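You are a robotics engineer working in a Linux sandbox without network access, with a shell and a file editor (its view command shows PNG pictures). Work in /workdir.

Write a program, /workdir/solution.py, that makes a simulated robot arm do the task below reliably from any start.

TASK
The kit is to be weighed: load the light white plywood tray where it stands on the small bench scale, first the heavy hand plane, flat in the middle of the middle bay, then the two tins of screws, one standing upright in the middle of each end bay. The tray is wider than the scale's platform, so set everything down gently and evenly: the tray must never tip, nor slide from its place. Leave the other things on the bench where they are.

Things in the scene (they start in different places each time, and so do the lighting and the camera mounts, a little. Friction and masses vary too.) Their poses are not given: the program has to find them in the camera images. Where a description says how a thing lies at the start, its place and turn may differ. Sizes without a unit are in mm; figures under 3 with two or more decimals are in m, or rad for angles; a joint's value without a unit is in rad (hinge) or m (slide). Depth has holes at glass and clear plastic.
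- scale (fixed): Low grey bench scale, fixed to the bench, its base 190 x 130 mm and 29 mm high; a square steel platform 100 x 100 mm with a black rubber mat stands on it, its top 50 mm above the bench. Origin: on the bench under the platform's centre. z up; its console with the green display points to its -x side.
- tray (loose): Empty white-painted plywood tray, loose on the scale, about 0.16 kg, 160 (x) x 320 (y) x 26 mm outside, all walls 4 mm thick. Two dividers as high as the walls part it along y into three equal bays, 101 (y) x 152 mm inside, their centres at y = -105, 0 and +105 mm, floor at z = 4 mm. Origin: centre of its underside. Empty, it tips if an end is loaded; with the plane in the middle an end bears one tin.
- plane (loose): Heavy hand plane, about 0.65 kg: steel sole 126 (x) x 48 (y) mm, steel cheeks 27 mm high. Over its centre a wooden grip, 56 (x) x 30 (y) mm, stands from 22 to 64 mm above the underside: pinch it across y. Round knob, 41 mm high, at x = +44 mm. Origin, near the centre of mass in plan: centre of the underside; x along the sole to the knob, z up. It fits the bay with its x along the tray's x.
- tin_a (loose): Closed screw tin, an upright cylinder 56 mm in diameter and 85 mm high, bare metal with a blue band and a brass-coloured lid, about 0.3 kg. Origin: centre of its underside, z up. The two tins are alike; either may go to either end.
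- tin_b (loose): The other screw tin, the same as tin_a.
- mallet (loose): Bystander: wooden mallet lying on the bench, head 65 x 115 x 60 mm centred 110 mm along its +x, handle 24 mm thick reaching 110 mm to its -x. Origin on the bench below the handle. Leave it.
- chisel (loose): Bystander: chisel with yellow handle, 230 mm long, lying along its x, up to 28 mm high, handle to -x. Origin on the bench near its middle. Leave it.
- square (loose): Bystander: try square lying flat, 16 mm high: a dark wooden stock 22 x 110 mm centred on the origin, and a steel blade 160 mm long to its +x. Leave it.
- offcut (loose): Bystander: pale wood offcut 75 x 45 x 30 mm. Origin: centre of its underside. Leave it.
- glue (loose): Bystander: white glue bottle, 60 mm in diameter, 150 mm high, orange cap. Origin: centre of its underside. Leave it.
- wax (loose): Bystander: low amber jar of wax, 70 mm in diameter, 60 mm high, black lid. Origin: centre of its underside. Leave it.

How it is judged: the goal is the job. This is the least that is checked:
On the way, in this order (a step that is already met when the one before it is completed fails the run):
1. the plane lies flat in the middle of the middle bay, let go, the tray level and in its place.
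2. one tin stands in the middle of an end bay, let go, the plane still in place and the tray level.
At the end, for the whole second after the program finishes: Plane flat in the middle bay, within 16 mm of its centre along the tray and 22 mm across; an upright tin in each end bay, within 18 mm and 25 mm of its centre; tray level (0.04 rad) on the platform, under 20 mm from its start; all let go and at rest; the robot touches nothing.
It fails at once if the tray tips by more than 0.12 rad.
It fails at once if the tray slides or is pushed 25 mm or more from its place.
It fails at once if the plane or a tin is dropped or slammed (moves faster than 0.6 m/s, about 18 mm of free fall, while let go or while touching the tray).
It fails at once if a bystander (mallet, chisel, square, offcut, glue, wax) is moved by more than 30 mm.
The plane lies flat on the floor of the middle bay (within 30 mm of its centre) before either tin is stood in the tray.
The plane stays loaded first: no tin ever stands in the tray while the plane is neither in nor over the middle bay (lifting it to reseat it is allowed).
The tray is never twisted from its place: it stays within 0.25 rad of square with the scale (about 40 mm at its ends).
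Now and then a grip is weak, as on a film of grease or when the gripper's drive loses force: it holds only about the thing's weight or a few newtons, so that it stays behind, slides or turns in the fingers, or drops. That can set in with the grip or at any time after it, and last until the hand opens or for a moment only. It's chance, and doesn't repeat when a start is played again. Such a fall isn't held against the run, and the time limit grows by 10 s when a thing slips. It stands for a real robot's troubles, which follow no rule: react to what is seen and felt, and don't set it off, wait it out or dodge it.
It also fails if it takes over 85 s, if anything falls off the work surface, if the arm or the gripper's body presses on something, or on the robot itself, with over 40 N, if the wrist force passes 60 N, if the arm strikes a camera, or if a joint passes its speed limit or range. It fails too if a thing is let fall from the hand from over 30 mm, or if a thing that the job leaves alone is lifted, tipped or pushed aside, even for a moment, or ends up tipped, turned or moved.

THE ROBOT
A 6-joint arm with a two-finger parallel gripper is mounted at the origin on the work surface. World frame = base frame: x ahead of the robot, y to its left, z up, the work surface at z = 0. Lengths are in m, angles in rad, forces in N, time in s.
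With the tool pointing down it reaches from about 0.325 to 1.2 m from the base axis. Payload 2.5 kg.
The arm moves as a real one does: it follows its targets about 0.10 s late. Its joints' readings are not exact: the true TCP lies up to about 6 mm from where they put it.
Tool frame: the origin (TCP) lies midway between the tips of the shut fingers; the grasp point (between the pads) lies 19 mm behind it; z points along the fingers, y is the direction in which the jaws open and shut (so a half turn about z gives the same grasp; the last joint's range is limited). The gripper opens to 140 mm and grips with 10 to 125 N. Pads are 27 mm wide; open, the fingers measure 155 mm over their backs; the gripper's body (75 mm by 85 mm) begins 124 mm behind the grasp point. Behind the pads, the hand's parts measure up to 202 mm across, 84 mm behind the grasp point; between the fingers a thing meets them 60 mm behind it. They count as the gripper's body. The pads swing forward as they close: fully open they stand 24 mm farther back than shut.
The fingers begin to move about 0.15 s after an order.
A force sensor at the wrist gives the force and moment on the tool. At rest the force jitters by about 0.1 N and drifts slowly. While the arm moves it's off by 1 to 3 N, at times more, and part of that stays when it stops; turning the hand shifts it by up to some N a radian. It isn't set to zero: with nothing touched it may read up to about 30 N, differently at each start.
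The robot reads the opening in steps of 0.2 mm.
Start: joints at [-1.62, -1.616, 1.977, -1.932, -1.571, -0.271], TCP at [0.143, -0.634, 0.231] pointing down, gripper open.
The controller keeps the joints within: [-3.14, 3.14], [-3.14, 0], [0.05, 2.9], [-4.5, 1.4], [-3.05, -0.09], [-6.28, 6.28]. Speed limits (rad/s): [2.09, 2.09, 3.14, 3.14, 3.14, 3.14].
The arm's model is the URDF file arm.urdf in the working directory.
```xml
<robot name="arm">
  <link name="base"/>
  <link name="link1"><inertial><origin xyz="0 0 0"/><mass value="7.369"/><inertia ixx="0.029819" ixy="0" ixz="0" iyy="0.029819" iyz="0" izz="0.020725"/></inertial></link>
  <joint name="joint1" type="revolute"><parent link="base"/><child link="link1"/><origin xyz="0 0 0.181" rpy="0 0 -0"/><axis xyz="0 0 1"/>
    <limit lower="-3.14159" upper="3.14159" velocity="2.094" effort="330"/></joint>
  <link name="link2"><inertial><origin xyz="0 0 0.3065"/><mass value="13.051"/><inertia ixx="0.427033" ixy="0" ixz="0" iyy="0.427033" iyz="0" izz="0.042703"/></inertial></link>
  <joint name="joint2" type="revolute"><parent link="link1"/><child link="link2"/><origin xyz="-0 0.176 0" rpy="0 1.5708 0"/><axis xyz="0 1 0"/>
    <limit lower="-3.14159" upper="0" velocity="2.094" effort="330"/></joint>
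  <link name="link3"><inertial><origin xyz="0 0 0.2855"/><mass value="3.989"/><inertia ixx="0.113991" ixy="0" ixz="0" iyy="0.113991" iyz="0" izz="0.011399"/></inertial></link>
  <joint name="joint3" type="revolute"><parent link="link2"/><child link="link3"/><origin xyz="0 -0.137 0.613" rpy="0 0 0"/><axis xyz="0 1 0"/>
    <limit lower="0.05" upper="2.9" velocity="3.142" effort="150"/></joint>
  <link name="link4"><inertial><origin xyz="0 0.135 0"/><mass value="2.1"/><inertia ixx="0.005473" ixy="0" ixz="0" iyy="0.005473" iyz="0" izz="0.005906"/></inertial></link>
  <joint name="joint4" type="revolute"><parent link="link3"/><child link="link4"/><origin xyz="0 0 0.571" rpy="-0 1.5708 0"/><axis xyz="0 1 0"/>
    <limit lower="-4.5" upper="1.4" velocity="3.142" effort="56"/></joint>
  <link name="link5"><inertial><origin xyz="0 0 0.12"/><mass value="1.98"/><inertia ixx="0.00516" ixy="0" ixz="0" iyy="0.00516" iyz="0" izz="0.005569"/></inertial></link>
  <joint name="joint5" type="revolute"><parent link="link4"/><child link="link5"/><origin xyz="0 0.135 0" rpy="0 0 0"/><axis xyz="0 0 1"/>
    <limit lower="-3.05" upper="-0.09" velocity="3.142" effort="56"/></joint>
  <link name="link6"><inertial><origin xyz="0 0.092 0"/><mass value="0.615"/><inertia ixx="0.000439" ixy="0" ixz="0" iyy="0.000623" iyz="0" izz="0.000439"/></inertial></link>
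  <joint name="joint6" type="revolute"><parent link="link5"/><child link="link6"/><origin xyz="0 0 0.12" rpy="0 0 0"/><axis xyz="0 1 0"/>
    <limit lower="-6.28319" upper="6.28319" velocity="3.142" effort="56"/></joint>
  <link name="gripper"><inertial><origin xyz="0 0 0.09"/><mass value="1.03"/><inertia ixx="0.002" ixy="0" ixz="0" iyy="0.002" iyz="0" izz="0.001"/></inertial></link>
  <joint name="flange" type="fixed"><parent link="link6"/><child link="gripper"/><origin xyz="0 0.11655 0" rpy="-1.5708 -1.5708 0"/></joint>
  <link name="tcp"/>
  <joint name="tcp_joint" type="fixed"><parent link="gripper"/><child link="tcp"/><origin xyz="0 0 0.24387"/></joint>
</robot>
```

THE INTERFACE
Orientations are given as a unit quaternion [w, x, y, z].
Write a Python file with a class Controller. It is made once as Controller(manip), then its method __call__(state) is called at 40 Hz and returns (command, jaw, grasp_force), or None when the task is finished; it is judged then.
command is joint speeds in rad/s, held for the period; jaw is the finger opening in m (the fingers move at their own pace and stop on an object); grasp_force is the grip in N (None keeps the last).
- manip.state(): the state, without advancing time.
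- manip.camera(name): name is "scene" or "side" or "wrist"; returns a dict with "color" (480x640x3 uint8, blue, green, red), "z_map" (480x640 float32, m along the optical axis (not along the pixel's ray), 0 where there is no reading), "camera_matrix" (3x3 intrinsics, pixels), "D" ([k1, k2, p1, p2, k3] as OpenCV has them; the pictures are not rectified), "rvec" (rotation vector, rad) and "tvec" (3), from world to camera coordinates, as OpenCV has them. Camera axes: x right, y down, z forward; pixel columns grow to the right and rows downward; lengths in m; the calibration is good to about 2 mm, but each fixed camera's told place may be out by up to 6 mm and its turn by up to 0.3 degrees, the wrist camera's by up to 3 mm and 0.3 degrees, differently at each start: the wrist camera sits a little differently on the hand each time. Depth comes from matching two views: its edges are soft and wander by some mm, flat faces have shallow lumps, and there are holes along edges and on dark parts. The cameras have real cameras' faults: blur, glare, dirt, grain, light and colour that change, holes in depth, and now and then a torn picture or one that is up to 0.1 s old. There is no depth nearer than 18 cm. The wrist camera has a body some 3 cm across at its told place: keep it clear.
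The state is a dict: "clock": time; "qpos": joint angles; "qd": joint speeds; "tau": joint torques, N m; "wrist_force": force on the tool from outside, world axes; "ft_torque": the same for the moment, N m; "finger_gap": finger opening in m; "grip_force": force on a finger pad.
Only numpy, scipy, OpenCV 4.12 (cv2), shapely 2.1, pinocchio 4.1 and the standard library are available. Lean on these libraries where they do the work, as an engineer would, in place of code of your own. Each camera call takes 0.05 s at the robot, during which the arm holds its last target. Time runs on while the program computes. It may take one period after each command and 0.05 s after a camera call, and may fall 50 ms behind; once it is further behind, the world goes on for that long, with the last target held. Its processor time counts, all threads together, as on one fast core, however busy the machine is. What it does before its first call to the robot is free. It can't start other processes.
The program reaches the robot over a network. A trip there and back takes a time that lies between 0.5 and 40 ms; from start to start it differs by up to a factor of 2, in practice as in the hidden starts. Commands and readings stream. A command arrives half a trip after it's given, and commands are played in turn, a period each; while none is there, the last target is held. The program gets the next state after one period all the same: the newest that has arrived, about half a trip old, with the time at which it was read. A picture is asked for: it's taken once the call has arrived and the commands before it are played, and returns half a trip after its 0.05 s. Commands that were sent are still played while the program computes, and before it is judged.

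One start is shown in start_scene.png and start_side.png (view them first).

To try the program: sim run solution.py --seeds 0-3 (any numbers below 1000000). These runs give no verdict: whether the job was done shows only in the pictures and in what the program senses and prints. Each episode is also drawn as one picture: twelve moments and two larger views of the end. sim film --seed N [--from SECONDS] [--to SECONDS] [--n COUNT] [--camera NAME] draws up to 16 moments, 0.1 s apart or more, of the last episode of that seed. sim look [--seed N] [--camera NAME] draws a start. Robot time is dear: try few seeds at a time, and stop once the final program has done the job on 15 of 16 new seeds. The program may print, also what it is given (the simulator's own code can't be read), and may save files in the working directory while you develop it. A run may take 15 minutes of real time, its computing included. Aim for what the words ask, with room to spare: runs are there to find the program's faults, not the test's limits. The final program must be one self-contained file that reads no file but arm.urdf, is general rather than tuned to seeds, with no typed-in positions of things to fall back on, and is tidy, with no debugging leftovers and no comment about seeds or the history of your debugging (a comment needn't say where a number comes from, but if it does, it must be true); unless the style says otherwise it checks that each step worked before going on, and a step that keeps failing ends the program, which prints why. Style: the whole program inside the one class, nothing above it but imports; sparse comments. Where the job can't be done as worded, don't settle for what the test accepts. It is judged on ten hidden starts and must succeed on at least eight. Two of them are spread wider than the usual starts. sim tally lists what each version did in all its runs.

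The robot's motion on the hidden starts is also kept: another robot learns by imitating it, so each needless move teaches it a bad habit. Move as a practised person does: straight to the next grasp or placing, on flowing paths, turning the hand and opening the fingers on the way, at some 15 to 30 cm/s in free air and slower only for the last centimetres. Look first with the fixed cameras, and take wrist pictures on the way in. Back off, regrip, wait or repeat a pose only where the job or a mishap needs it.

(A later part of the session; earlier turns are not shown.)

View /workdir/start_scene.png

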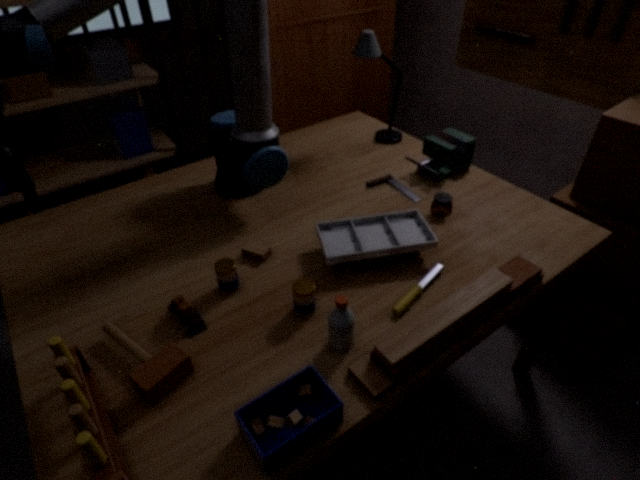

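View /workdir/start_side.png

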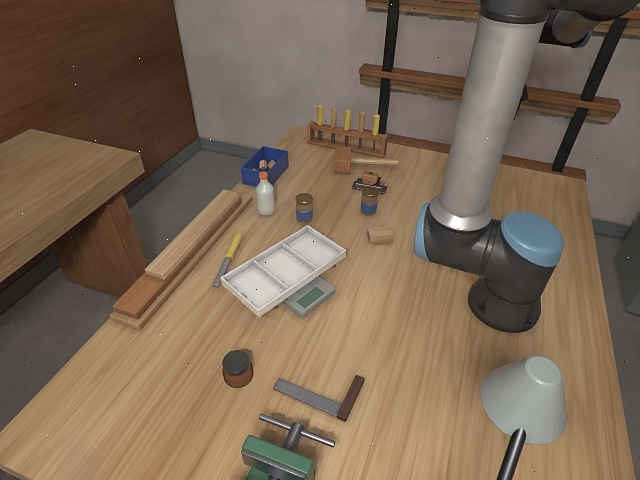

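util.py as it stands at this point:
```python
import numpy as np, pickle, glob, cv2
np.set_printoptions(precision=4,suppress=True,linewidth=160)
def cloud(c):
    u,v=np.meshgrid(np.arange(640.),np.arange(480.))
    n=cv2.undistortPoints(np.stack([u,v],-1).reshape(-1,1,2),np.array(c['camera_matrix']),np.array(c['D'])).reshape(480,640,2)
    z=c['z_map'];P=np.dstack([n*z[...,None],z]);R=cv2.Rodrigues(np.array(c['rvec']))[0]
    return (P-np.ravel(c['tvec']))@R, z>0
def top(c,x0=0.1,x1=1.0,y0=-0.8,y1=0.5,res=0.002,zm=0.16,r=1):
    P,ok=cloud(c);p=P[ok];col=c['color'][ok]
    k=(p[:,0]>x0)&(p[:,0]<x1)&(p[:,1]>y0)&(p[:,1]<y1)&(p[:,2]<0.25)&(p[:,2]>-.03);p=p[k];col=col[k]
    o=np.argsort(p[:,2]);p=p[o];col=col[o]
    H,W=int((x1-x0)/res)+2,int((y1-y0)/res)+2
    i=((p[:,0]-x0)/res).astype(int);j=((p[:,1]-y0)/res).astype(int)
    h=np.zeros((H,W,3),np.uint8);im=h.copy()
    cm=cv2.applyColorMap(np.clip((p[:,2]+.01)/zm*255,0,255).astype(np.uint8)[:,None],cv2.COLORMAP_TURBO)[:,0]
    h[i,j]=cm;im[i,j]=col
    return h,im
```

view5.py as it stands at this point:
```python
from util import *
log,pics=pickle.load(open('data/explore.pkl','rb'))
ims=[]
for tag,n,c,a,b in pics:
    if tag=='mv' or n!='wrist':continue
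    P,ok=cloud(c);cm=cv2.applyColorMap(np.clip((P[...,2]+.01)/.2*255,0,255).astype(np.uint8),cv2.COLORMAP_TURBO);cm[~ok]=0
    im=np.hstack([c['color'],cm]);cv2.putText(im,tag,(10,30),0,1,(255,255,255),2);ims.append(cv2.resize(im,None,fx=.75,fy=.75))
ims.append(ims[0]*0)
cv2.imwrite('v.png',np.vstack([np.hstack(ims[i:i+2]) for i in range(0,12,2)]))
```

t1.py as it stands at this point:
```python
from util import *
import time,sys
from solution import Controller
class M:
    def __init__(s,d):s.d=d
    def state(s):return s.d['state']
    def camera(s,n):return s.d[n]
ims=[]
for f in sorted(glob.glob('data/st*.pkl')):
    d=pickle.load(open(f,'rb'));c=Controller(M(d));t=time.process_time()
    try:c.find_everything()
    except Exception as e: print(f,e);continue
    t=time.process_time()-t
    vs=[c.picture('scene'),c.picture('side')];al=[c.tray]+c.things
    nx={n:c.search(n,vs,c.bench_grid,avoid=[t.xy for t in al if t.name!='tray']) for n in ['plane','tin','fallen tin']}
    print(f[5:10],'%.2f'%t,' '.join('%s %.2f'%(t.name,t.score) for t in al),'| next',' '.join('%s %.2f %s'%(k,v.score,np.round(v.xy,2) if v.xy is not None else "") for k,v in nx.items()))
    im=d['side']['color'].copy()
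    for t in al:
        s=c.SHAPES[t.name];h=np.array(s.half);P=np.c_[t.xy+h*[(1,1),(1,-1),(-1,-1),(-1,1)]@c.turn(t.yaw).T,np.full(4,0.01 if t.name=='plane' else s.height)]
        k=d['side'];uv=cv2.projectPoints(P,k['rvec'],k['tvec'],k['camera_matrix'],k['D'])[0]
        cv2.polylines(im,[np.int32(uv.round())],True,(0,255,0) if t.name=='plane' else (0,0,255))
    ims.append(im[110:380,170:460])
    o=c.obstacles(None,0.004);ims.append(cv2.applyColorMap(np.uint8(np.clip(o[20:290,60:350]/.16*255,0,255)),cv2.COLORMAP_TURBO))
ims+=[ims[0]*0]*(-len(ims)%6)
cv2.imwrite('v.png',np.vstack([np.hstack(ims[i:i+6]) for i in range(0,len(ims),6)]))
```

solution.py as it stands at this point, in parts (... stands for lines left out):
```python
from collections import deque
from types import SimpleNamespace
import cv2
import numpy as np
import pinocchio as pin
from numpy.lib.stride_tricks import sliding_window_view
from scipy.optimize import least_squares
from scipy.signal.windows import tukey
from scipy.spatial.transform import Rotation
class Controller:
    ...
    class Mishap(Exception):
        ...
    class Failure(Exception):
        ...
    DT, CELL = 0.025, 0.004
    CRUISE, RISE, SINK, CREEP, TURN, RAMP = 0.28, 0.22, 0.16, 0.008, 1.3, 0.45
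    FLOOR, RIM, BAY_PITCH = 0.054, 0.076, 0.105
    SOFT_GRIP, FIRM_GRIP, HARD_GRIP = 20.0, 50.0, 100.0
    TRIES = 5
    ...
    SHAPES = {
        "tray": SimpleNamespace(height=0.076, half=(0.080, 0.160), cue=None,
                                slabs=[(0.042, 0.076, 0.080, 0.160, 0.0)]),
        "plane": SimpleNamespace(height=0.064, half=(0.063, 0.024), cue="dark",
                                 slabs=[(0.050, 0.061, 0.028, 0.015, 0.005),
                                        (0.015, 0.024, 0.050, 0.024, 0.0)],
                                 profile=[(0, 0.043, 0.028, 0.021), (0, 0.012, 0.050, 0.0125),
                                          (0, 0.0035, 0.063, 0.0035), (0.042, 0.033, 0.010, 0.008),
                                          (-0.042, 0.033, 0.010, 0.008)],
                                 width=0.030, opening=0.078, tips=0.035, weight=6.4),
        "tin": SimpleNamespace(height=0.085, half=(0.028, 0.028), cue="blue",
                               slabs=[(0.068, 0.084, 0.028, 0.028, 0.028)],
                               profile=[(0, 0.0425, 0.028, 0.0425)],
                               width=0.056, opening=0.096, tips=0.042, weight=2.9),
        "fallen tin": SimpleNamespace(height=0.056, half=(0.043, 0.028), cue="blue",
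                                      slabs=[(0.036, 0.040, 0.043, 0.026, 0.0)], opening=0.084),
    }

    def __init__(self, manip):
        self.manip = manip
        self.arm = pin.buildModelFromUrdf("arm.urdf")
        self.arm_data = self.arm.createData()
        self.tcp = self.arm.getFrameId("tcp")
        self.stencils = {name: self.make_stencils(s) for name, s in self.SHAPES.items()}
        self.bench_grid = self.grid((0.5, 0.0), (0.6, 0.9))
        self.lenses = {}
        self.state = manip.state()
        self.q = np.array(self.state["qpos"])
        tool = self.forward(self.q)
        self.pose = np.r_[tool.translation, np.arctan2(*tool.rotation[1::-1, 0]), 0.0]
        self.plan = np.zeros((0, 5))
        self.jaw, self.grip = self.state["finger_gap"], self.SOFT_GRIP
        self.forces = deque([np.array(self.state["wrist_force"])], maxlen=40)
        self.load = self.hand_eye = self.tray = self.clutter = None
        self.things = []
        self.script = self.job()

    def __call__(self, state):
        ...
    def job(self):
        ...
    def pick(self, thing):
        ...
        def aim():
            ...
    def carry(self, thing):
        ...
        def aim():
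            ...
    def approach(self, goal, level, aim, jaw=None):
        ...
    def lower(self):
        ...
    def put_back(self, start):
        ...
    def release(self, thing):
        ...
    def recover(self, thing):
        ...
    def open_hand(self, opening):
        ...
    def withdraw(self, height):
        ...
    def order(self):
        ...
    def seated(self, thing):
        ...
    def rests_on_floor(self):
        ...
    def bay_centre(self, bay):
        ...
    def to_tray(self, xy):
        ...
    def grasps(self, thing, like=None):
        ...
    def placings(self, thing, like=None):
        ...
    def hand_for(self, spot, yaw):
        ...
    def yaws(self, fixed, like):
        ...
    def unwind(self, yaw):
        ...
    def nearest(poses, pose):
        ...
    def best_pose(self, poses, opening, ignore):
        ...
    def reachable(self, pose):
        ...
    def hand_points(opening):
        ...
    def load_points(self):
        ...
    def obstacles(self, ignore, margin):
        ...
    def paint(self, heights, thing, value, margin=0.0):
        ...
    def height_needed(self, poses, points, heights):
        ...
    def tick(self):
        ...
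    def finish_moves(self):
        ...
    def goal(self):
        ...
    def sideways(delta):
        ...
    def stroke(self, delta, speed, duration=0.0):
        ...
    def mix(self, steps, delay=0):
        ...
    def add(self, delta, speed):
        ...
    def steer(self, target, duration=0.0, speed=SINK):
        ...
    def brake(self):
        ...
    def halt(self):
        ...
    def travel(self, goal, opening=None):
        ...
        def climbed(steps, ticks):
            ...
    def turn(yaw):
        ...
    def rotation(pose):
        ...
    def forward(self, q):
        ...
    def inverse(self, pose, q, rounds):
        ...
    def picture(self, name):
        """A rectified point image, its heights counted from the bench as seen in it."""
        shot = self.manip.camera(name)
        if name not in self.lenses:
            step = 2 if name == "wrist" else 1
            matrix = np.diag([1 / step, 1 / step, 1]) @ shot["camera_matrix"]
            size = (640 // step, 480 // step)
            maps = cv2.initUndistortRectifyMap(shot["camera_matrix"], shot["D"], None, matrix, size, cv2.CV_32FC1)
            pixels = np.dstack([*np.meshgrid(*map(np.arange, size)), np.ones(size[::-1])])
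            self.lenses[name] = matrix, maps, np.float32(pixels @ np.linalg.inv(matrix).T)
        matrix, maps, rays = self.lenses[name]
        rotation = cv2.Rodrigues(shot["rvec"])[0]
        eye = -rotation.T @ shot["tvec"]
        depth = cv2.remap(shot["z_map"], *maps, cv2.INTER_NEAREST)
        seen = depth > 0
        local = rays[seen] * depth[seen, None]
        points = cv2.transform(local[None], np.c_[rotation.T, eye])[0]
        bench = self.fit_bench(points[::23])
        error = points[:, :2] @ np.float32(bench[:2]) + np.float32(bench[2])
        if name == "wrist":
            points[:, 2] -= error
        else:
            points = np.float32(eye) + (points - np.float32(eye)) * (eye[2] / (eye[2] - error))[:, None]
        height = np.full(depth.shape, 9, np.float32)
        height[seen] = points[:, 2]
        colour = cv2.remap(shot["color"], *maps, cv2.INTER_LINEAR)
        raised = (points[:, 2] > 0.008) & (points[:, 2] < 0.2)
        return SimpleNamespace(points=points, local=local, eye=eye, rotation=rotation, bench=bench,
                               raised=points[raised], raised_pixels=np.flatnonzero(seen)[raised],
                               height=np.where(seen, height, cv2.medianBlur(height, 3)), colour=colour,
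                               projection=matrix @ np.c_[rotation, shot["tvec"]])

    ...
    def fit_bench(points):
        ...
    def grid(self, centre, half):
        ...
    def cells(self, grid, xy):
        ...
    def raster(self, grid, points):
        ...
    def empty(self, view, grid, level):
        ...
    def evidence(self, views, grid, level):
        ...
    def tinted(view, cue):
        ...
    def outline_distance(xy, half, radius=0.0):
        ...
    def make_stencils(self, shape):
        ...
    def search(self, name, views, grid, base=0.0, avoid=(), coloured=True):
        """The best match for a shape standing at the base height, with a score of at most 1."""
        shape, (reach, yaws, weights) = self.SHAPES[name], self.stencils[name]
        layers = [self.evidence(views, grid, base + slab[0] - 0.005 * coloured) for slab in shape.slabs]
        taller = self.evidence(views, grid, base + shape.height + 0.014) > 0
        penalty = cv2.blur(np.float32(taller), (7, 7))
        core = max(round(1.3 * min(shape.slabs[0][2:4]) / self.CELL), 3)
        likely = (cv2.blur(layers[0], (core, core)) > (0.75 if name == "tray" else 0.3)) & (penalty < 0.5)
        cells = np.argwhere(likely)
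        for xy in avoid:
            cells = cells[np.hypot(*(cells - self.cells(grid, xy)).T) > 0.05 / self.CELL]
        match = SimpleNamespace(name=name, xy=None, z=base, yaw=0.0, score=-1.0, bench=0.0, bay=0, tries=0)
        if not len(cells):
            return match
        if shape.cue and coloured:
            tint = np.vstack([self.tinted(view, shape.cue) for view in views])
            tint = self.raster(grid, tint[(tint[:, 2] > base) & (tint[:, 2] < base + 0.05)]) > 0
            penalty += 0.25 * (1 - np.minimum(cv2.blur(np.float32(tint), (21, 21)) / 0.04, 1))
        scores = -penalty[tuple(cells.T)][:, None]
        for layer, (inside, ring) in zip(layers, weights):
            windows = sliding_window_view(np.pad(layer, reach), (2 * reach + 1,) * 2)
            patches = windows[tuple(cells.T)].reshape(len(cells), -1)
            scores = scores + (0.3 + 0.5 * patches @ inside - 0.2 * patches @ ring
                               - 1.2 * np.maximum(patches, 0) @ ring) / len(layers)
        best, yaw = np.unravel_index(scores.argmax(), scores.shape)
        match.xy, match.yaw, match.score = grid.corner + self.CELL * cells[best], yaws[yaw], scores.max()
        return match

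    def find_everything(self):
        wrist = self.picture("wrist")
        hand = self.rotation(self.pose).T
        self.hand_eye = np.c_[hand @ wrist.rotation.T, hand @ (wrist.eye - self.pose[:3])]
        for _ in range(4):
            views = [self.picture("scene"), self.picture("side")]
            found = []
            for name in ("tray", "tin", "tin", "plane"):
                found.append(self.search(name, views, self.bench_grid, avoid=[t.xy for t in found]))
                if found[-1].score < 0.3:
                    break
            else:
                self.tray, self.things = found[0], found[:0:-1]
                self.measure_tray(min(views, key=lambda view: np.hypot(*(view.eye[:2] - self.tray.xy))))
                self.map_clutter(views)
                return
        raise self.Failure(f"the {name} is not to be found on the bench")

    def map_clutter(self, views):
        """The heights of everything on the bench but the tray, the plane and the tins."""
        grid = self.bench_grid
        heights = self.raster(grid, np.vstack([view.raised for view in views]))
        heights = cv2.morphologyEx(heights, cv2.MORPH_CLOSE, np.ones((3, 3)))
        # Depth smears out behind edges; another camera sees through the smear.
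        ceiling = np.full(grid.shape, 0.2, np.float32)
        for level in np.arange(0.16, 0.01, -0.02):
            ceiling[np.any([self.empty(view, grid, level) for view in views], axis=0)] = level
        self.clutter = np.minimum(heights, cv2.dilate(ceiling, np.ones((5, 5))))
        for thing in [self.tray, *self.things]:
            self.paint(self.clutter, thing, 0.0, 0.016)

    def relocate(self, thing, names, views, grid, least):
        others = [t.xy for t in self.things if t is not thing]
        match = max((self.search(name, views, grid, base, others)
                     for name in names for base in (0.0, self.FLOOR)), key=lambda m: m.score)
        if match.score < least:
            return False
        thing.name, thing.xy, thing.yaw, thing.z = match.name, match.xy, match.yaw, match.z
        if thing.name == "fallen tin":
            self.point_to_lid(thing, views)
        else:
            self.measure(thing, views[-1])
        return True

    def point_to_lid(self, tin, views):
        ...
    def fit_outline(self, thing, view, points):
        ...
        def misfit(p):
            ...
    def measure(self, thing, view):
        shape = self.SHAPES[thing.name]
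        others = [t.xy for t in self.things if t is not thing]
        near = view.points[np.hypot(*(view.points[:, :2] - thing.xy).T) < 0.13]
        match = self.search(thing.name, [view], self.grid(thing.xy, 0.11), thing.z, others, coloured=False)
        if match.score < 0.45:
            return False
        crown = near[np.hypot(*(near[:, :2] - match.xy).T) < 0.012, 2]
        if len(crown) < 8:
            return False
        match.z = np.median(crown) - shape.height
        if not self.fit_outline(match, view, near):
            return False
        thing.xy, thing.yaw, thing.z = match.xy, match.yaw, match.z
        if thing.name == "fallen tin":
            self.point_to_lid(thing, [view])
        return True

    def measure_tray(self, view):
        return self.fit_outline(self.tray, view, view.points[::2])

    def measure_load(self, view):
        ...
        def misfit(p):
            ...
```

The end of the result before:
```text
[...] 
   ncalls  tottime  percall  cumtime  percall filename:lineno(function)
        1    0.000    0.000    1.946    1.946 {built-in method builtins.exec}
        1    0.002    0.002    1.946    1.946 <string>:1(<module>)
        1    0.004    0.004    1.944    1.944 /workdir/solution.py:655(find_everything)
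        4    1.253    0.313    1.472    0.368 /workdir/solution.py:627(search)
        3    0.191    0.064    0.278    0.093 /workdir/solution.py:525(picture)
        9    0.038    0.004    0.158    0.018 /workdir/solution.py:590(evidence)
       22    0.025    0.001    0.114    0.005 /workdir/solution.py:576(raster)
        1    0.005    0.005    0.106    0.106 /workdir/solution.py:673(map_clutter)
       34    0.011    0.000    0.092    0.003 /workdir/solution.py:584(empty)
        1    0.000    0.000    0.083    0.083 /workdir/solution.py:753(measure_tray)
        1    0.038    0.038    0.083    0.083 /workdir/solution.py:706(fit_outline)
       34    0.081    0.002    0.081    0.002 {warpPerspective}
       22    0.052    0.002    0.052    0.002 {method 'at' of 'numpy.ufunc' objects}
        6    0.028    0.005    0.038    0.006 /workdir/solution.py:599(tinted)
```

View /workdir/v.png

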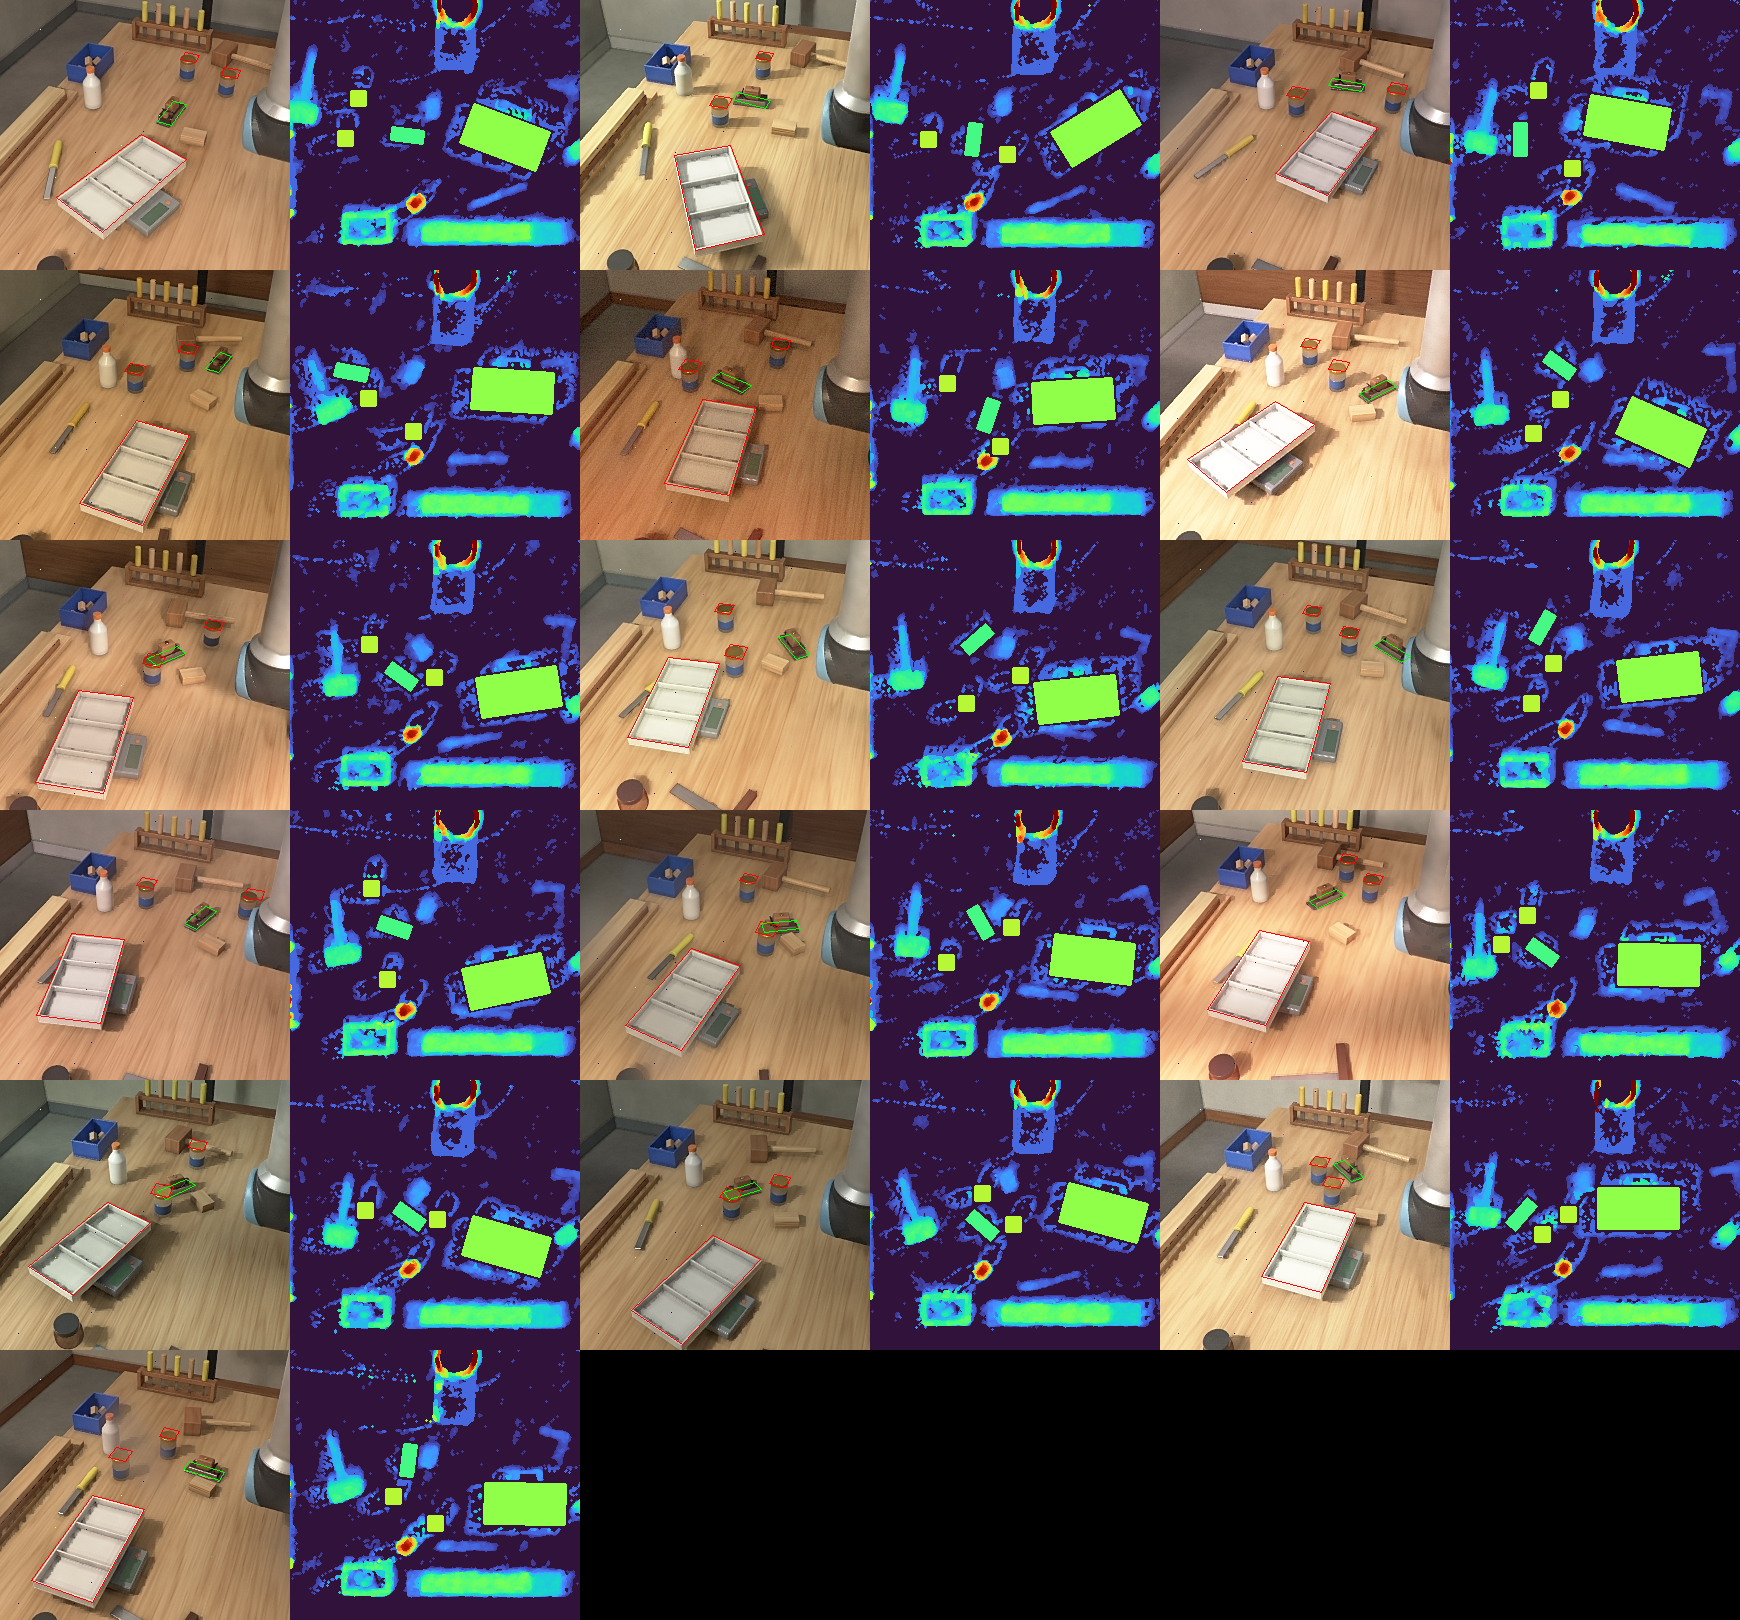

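```bash
cd /workdir; cat > ed2.py <<'E'
s=open('solution.py').read()
def between(a,b,new):
    global s
    i=s.index(a);j=s.index(b,i);s=s[:i]+new+s[j:]
def rep(a,b):
    global s
    assert s.count(a)==1,(s.count(a),a);s=s.replace(a,b)
E
cat ed2.py - > e.py <<'E'
between('        core = max(round(1.3','    def find_everything','''        if shape.cue and coloured:
            tint = np.vstack([self.tinted(view, shape.cue) for view in views])
            tint = self.raster(grid, tint[(tint[:, 2] > base) & (tint[:, 2] < base + 0.05)]) > 0
            penalty += 0.25 * (1 - np.minimum(cv2.blur(np.float32(tint), (21, 21)) / 0.04, 1))
        for xy in avoid:
            cv2.circle(penalty, self.cells(grid, xy)[::-1].tolist(), round(0.05 / self.CELL), 2, -1)
        # Only the places that score best regardless of yaw are tried at every yaw.
        size = (2 * reach + 1,) * 2
        rough = sum(cv2.filter2D(np.maximum(layer, 0), -1, (inside - ring).mean(axis=1).reshape(size))
                    for layer, (inside, ring) in zip(layers, weights)) / len(layers) - penalty
        count = 120 if name == "tray" or not coloured else 600
        cells = np.unravel_index(np.argpartition(-rough.ravel(), count)[:count], grid.shape)
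        scores = -penalty[cells][:, None]
        for layer, (inside, ring) in zip(layers, weights):
            patches = sliding_window_view(np.pad(layer, reach), size)[cells].reshape(count, -1)
            scores = scores + (0.3 + patches @ (0.5 * inside - 0.2 * ring)
                               - 1.2 * (np.maximum(patches, 0) @ ring)) / len(layers)
        best, yaw = np.unravel_index(scores.argmax(), scores.shape)
        return SimpleNamespace(name=name, xy=grid.corner + self.CELL * np.array(cells)[:, best], z=base,
                               yaw=yaws[yaw], score=scores.max(), bench=0.0, bay=0, tries=0)

''')
between('            found = []\n','    def map_clutter','''            found = []
            for name in ("tray", "tin", "tin", "wax", "plane"):
                found.append(self.search(name, views, self.bench_grid, avoid=[t.xy for t in found]))
            wax = found.pop(3)
            weakest = min(found, key=lambda thing: thing.score)
            if weakest.score > 0.45:
                self.tray, self.things, self.decoys = found[0], found[:0:-1], [wax.xy]
                self.measure_tray(min(views, key=lambda view: np.hypot(*(view.eye[:2] - self.tray.xy))))
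                self.map_clutter(views)
                return
        raise self.Failure(f"the {weakest.name} is not to be found on the bench")

''')
rep('''opening=0.084),
''','''opening=0.084),
        "wax": SimpleNamespace(height=0.060, half=(0.035, 0.035), cue="dark",
                               slabs=[(0.045, 0.060, 0.035, 0.035, 0.035)]),
''')
rep("self.things = []","self.things, self.decoys = [], []")
rep('''        others = [t.xy for t in self.things if t is not thing]
        match = max(''','''        others = [t.xy for t in self.things if t is not thing] + self.decoys
        match = max(''')
rep("points[:, 2] > 0.008) &","points[:, 2] > 0.01) &")
rep("return self.fit_outline(self.tray, view, view.points[::2])",'''points = view.points[::2]
        return self.fit_outline(self.tray, view, points[np.hypot(*(points[:, :2] - self.tray.xy).T) < 0.32])''')
open('solution.py','w').write(s)
E
python3 e.py; sed -i "s/avoid=\[t.xy for t in al if t.name!='tray'\]/avoid=[t.xy for t in al if t.name!='tray']+c.decoys/; s/,'| next'/,'wax %s %.2f'%(c.decoys[0].round(2),c.search('wax',vs,c.bench_grid).score),'| next'/" t1.py
export OMP_NUM_THREADS=1 OPENBLAS_NUM_THREADS=1; python3 t1.py
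cat > t2.py <<'E'
from util import *
import time,copy
from types import SimpleNamespace as NS
from solution import Controller
d=pickle.load(open('data/st000.pkl','rb'));log,pics=pickle.load(open('data/explore.pkl','rb'))
class M:
    def state(s):return d['state']
    def camera(s,n):return d[n]
c=Controller(M());c.find_everything();print(c.tray,*c.things,sep='\n')
for tag,n,shot,a,b in pics:
    if n!='wrist':continue
    d['wrist']=shot;T=c.forward(a['qpos']);c.pose=np.r_[T.translation,np.arctan2(T.rotation[1,0],T.rotation[0,0]),0]
    t=time.process_time();v=c.picture('wrist');t1=time.process_time();out=[]
    k=a['clock']
    if k<7 or 20<k<24:
        th=c.things[0] if k<7 else min(c.things,key=lambda t:abs(t.xy[0]-.54)+abs(t.xy[1]+.43));xy=th.xy.copy(),th.yaw
        out+=[c.measure(th,v),th.xy,th.yaw,th.z];th.xy,th.yaw=xy
    t2=time.process_time()
    if 6<k<13 or k>23:
        c.load=NS(shape=c.SHAPES['plane' if k<13 else 'tin'],seat=np.array([0,-.035 if k<13 else -.042,0]));out+=[c.measure_load(v),c.load.seat]
    t3=time.process_time()
    if 9<k<13:
        xy=c.tray.xy,c.tray.yaw;out+=[c.measure_tray(v),c.tray.xy,c.tray.yaw];c.tray.xy,c.tray.yaw=xy
    print(tag,np.diff([t,t1,t2,t3,time.process_time()]).round(3),*out)
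E
python3 t2.py
```

```text
st000 1.23 tray 0.77 plane 0.83 tin 0.80 tin 0.89 wax [0.58 0.5 ] 0.78 | next plane 0.58 [ 0.85 -0.26] tin 0.42 [ 0.82 -0.68] fallen tin 0.54 [ 0.84 -0.29]
st001 1.16 tray 0.79 plane 0.87 tin 0.82 tin 0.87 wax [0.63 0.49] 0.87 | next plane 0.52 [ 0.94 -0.28] tin 0.47 [0.37 0.6 ] fallen tin 0.60 [ 0.94 -0.3 ]
st002 1.10 tray 0.75 plane 0.80 tin 0.80 tin 0.80 wax [0.58 0.49] 0.77 | next plane 0.49 [ 0.85 -0.27] tin 0.42 [ 0.04 -0.07] fallen tin 0.64 [ 0.86 -0.28]
st003 1.22 tray 0.74 plane 0.84 tin 0.82 tin 0.84 wax [0.63 0.52] 0.88 | next plane 0.48 [ 0.94 -0.3 ] tin 0.44 [0.92 0.26] fallen tin 0.54 [ 0.86 -0.44]
st004 1.28 tray 0.74 plane 0.90 tin 0.70 tin 0.80 wax [0.55 0.5 ] 0.61 | next plane 0.49 [ 0.94 -0.29] tin 0.42 [0.91 0.27] fallen tin 0.56 [ 0.84 -0.33]
st005 1.09 tray 0.76 plane 0.50 tin 0.83 tin 0.87 wax [ 0.36 -0.22] 0.76 | next plane 0.49 [ 0.56 -0.46] tin 0.44 [0.38 0.6 ] fallen tin 0.54 [ 0.87 -0.29]
st006 1.40 tray 0.79 plane 0.77 tin 0.66 tin 0.90 wax [ 0.56 -0.43] 0.51 | next plane 0.53 [ 0.94 -0.3 ] tin 0.38 [0.92 0.26] fallen tin 0.61 [ 0.95 -0.3 ]
st007 1.19 tray 0.70 plane 0.85 tin 0.79 tin 0.81 wax [0.6  0.46] 0.76 | next plane 0.53 [ 0.84 -0.26] tin 0.57 [0.92 0.27] fallen tin 0.63 [ 0.84 -0.27]
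st008 1.10 tray 0.81 plane 0.73 tin 0.89 tin 0.89 wax [0.62 0.48] 0.82 | next plane 0.56 [ 0.95 -0.3 ] tin 0.36 [0.92 0.26] fallen tin 0.60 [ 0.87 -0.29]
st009 1.13 tray 0.79 plane 0.86 tin 0.62 tin 0.85 wax [0.58 0.5 ] 0.80 | next plane 0.52 [ 0.93 -0.27] tin 0.38 [ 0.06 -0.02] fallen tin 0.56 [ 0.84 -0.28]
st010 1.39 tray 0.76 plane 0.73 tin 0.86 tin 0.92 wax [0.6 0.5] 0.81 | next plane 0.49 [ 0.86 -0.27] tin 0.41 [0.64 0.16] fallen tin 0.58 [ 0.86 -0.29]
st011 1.00 tray 0.72 plane 0.80 tin 0.82 tin 0.83 wax [0.58 0.46] 0.75 | next plane 0.48 [ 0.94 -0.3 ] tin 0.45 [0.66 0.22] fallen tin 0.60 [ 0.94 -0.3 ]
st012 1.21 tray 0.84 plane 0.83 tin 0.92 tin 0.95 wax [0.6  0.45] 0.89 | next plane 0.56 [ 0.95 -0.29] tin 0.36 [ 0.85 -0.69] fallen tin 0.58 [ 0.94 -0.3 ]
st013 1.05 tray 0.73 plane 0.81 tin 0.82 tin 0.92 wax [0.59 0.53] 0.79 | next plane 0.49 [ 0.94 -0.3 ] tin 0.44 [ 0.83 -0.68] fallen tin 0.53 [ 0.86 -0.28]
st014 1.05 tray 0.78 plane 0.84 tin 0.81 tin 0.83 wax [0.6  0.44] 0.64 | next plane 0.53 [ 0.55 -0.26] tin 0.34 [0.92 0.26] fallen tin 0.60 [ 0.94 -0.3 ]
st015 1.39 tray 0.73 plane 0.78 tin 0.70 tin 0.82 wax [0.6  0.52] 0.83 | next plane 0.48 [ 0.84 -0.3 ] tin 0.40 [0.66 0.23] fallen tin 0.61 [ 0.86 -0.28]
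namespace(name='tray', xy=array([0.5282, 0.1975]), z=0.0, yaw=np.float64(2.7864635918287477), score=np.float32(0.769373), bench=0.0, bay=0, tries=0)
namespace(name='plane', xy=array([ 0.52 , -0.192]), z=0.0, yaw=np.float64(1.4660765716752369), score=np.float32(0.8342635), bench=0.0, bay=0, tries=0)
namespace(name='tin', xy=array([ 0.372, -0.388]), z=0.0, yaw=np.float64(0.0), score=np.float32(0.79912764), bench=0.0, bay=0, tries=0)
namespace(name='tin', xy=array([ 0.532, -0.44 ]), z=0.0, yaw=np.float64(0.0), score=np.float32(0.88959295), bench=0.0, bay=0, tries=0)
mv [0.013 0.017 0.    0.   ] False [ 0.52  -0.192] 1.4660765716752369 0.0
mv [0.015 0.016 0.    0.   ] False [ 0.52  -0.192] 1.4660765716752369 0.0
mv [0.013 0.026 0.    0.   ] True [ 0.5245 -0.1942] 1.3535780767841266 0.00057797134
mv [0.014 0.032 0.    0.   ] True [ 0.5244 -0.1906] 1.4024183576797968 0.0005544722
mv [0.013 0.03  0.    0.   ] True [ 0.5241 -0.1899] 1.4018561777856249 0.0005608797
mv [0.014 0.029 0.    0.   ] True [ 0.5245 -0.1896] 1.4027656005150169 0.00033228844
plane17 [0.013 0.028 0.    0.   ] True [ 0.5243 -0.1893] 1.409238316532739 0.00015565008
plane11 [0.014 0.035 0.    0.   ] True [ 0.5238 -0.1901] 1.4053687850682102 0.0001596734
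plane3 [0.014 0.039 0.    0.   ] True [ 0.5237 -0.1912] 1.402793537906194 0.00028692186
gripped [0.014 0.04  0.014 0.   ] True [ 0.5227 -0.1916] 1.4194167862919258 0.00058255345 True [ 0.0013 -0.0341  0.0126]
lifted [0.012 0.    0.02  0.   ] True [ 0.0013 -0.0341  0.0142]
mv [0.015 0.    0.014 0.017] True [ 0.0013 -0.0341  0.0176] True [0.529  0.1983] 2.8103294827479512
mv [0.014 0.    0.016 0.017] True [ 0.0011 -0.0338  0.0197] True [0.5274 0.1984] 2.776565301462559
mv [0.014 0.    0.014 0.017] True [ 0.001  -0.0341  0.0158] True [0.525  0.1978] 2.775457044548734
mv [0.013 0.    0.017 0.018] True [ 0.0013 -0.0339  0.016 ] True [0.5246 0.1974] 2.7778662934311025
tray19 [0.014 0.    0.014 0.017] True [ 0.001  -0.0339  0.0138] True [0.5253 0.198 ] 2.7750879025380124
tray14 [0.014 0.    0.014 0.017] True [ 0.0011 -0.034   0.0168] True [0.5252 0.1974] 2.778730961471517
tin17 [0.013 0.023 0.    0.   ] True [ 0.5415 -0.4355] 1.906628036033458e-08 0.00026953965
tin4 [0.013 0.025 0.    0.   ] True [ 0.542  -0.4376] 1.9458219644732267e-09 0.00024090707
tingrip [0.013 0.026 0.013 0.   ] True [ 0.547  -0.4358] -3.22439760679552e-08 0.00031346083 True [ 0.0002 -0.0408  0.0108]
tinlift [0.013 0.    0.014 0.   ] True [ 0.0001 -0.0407  0.0091]
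```

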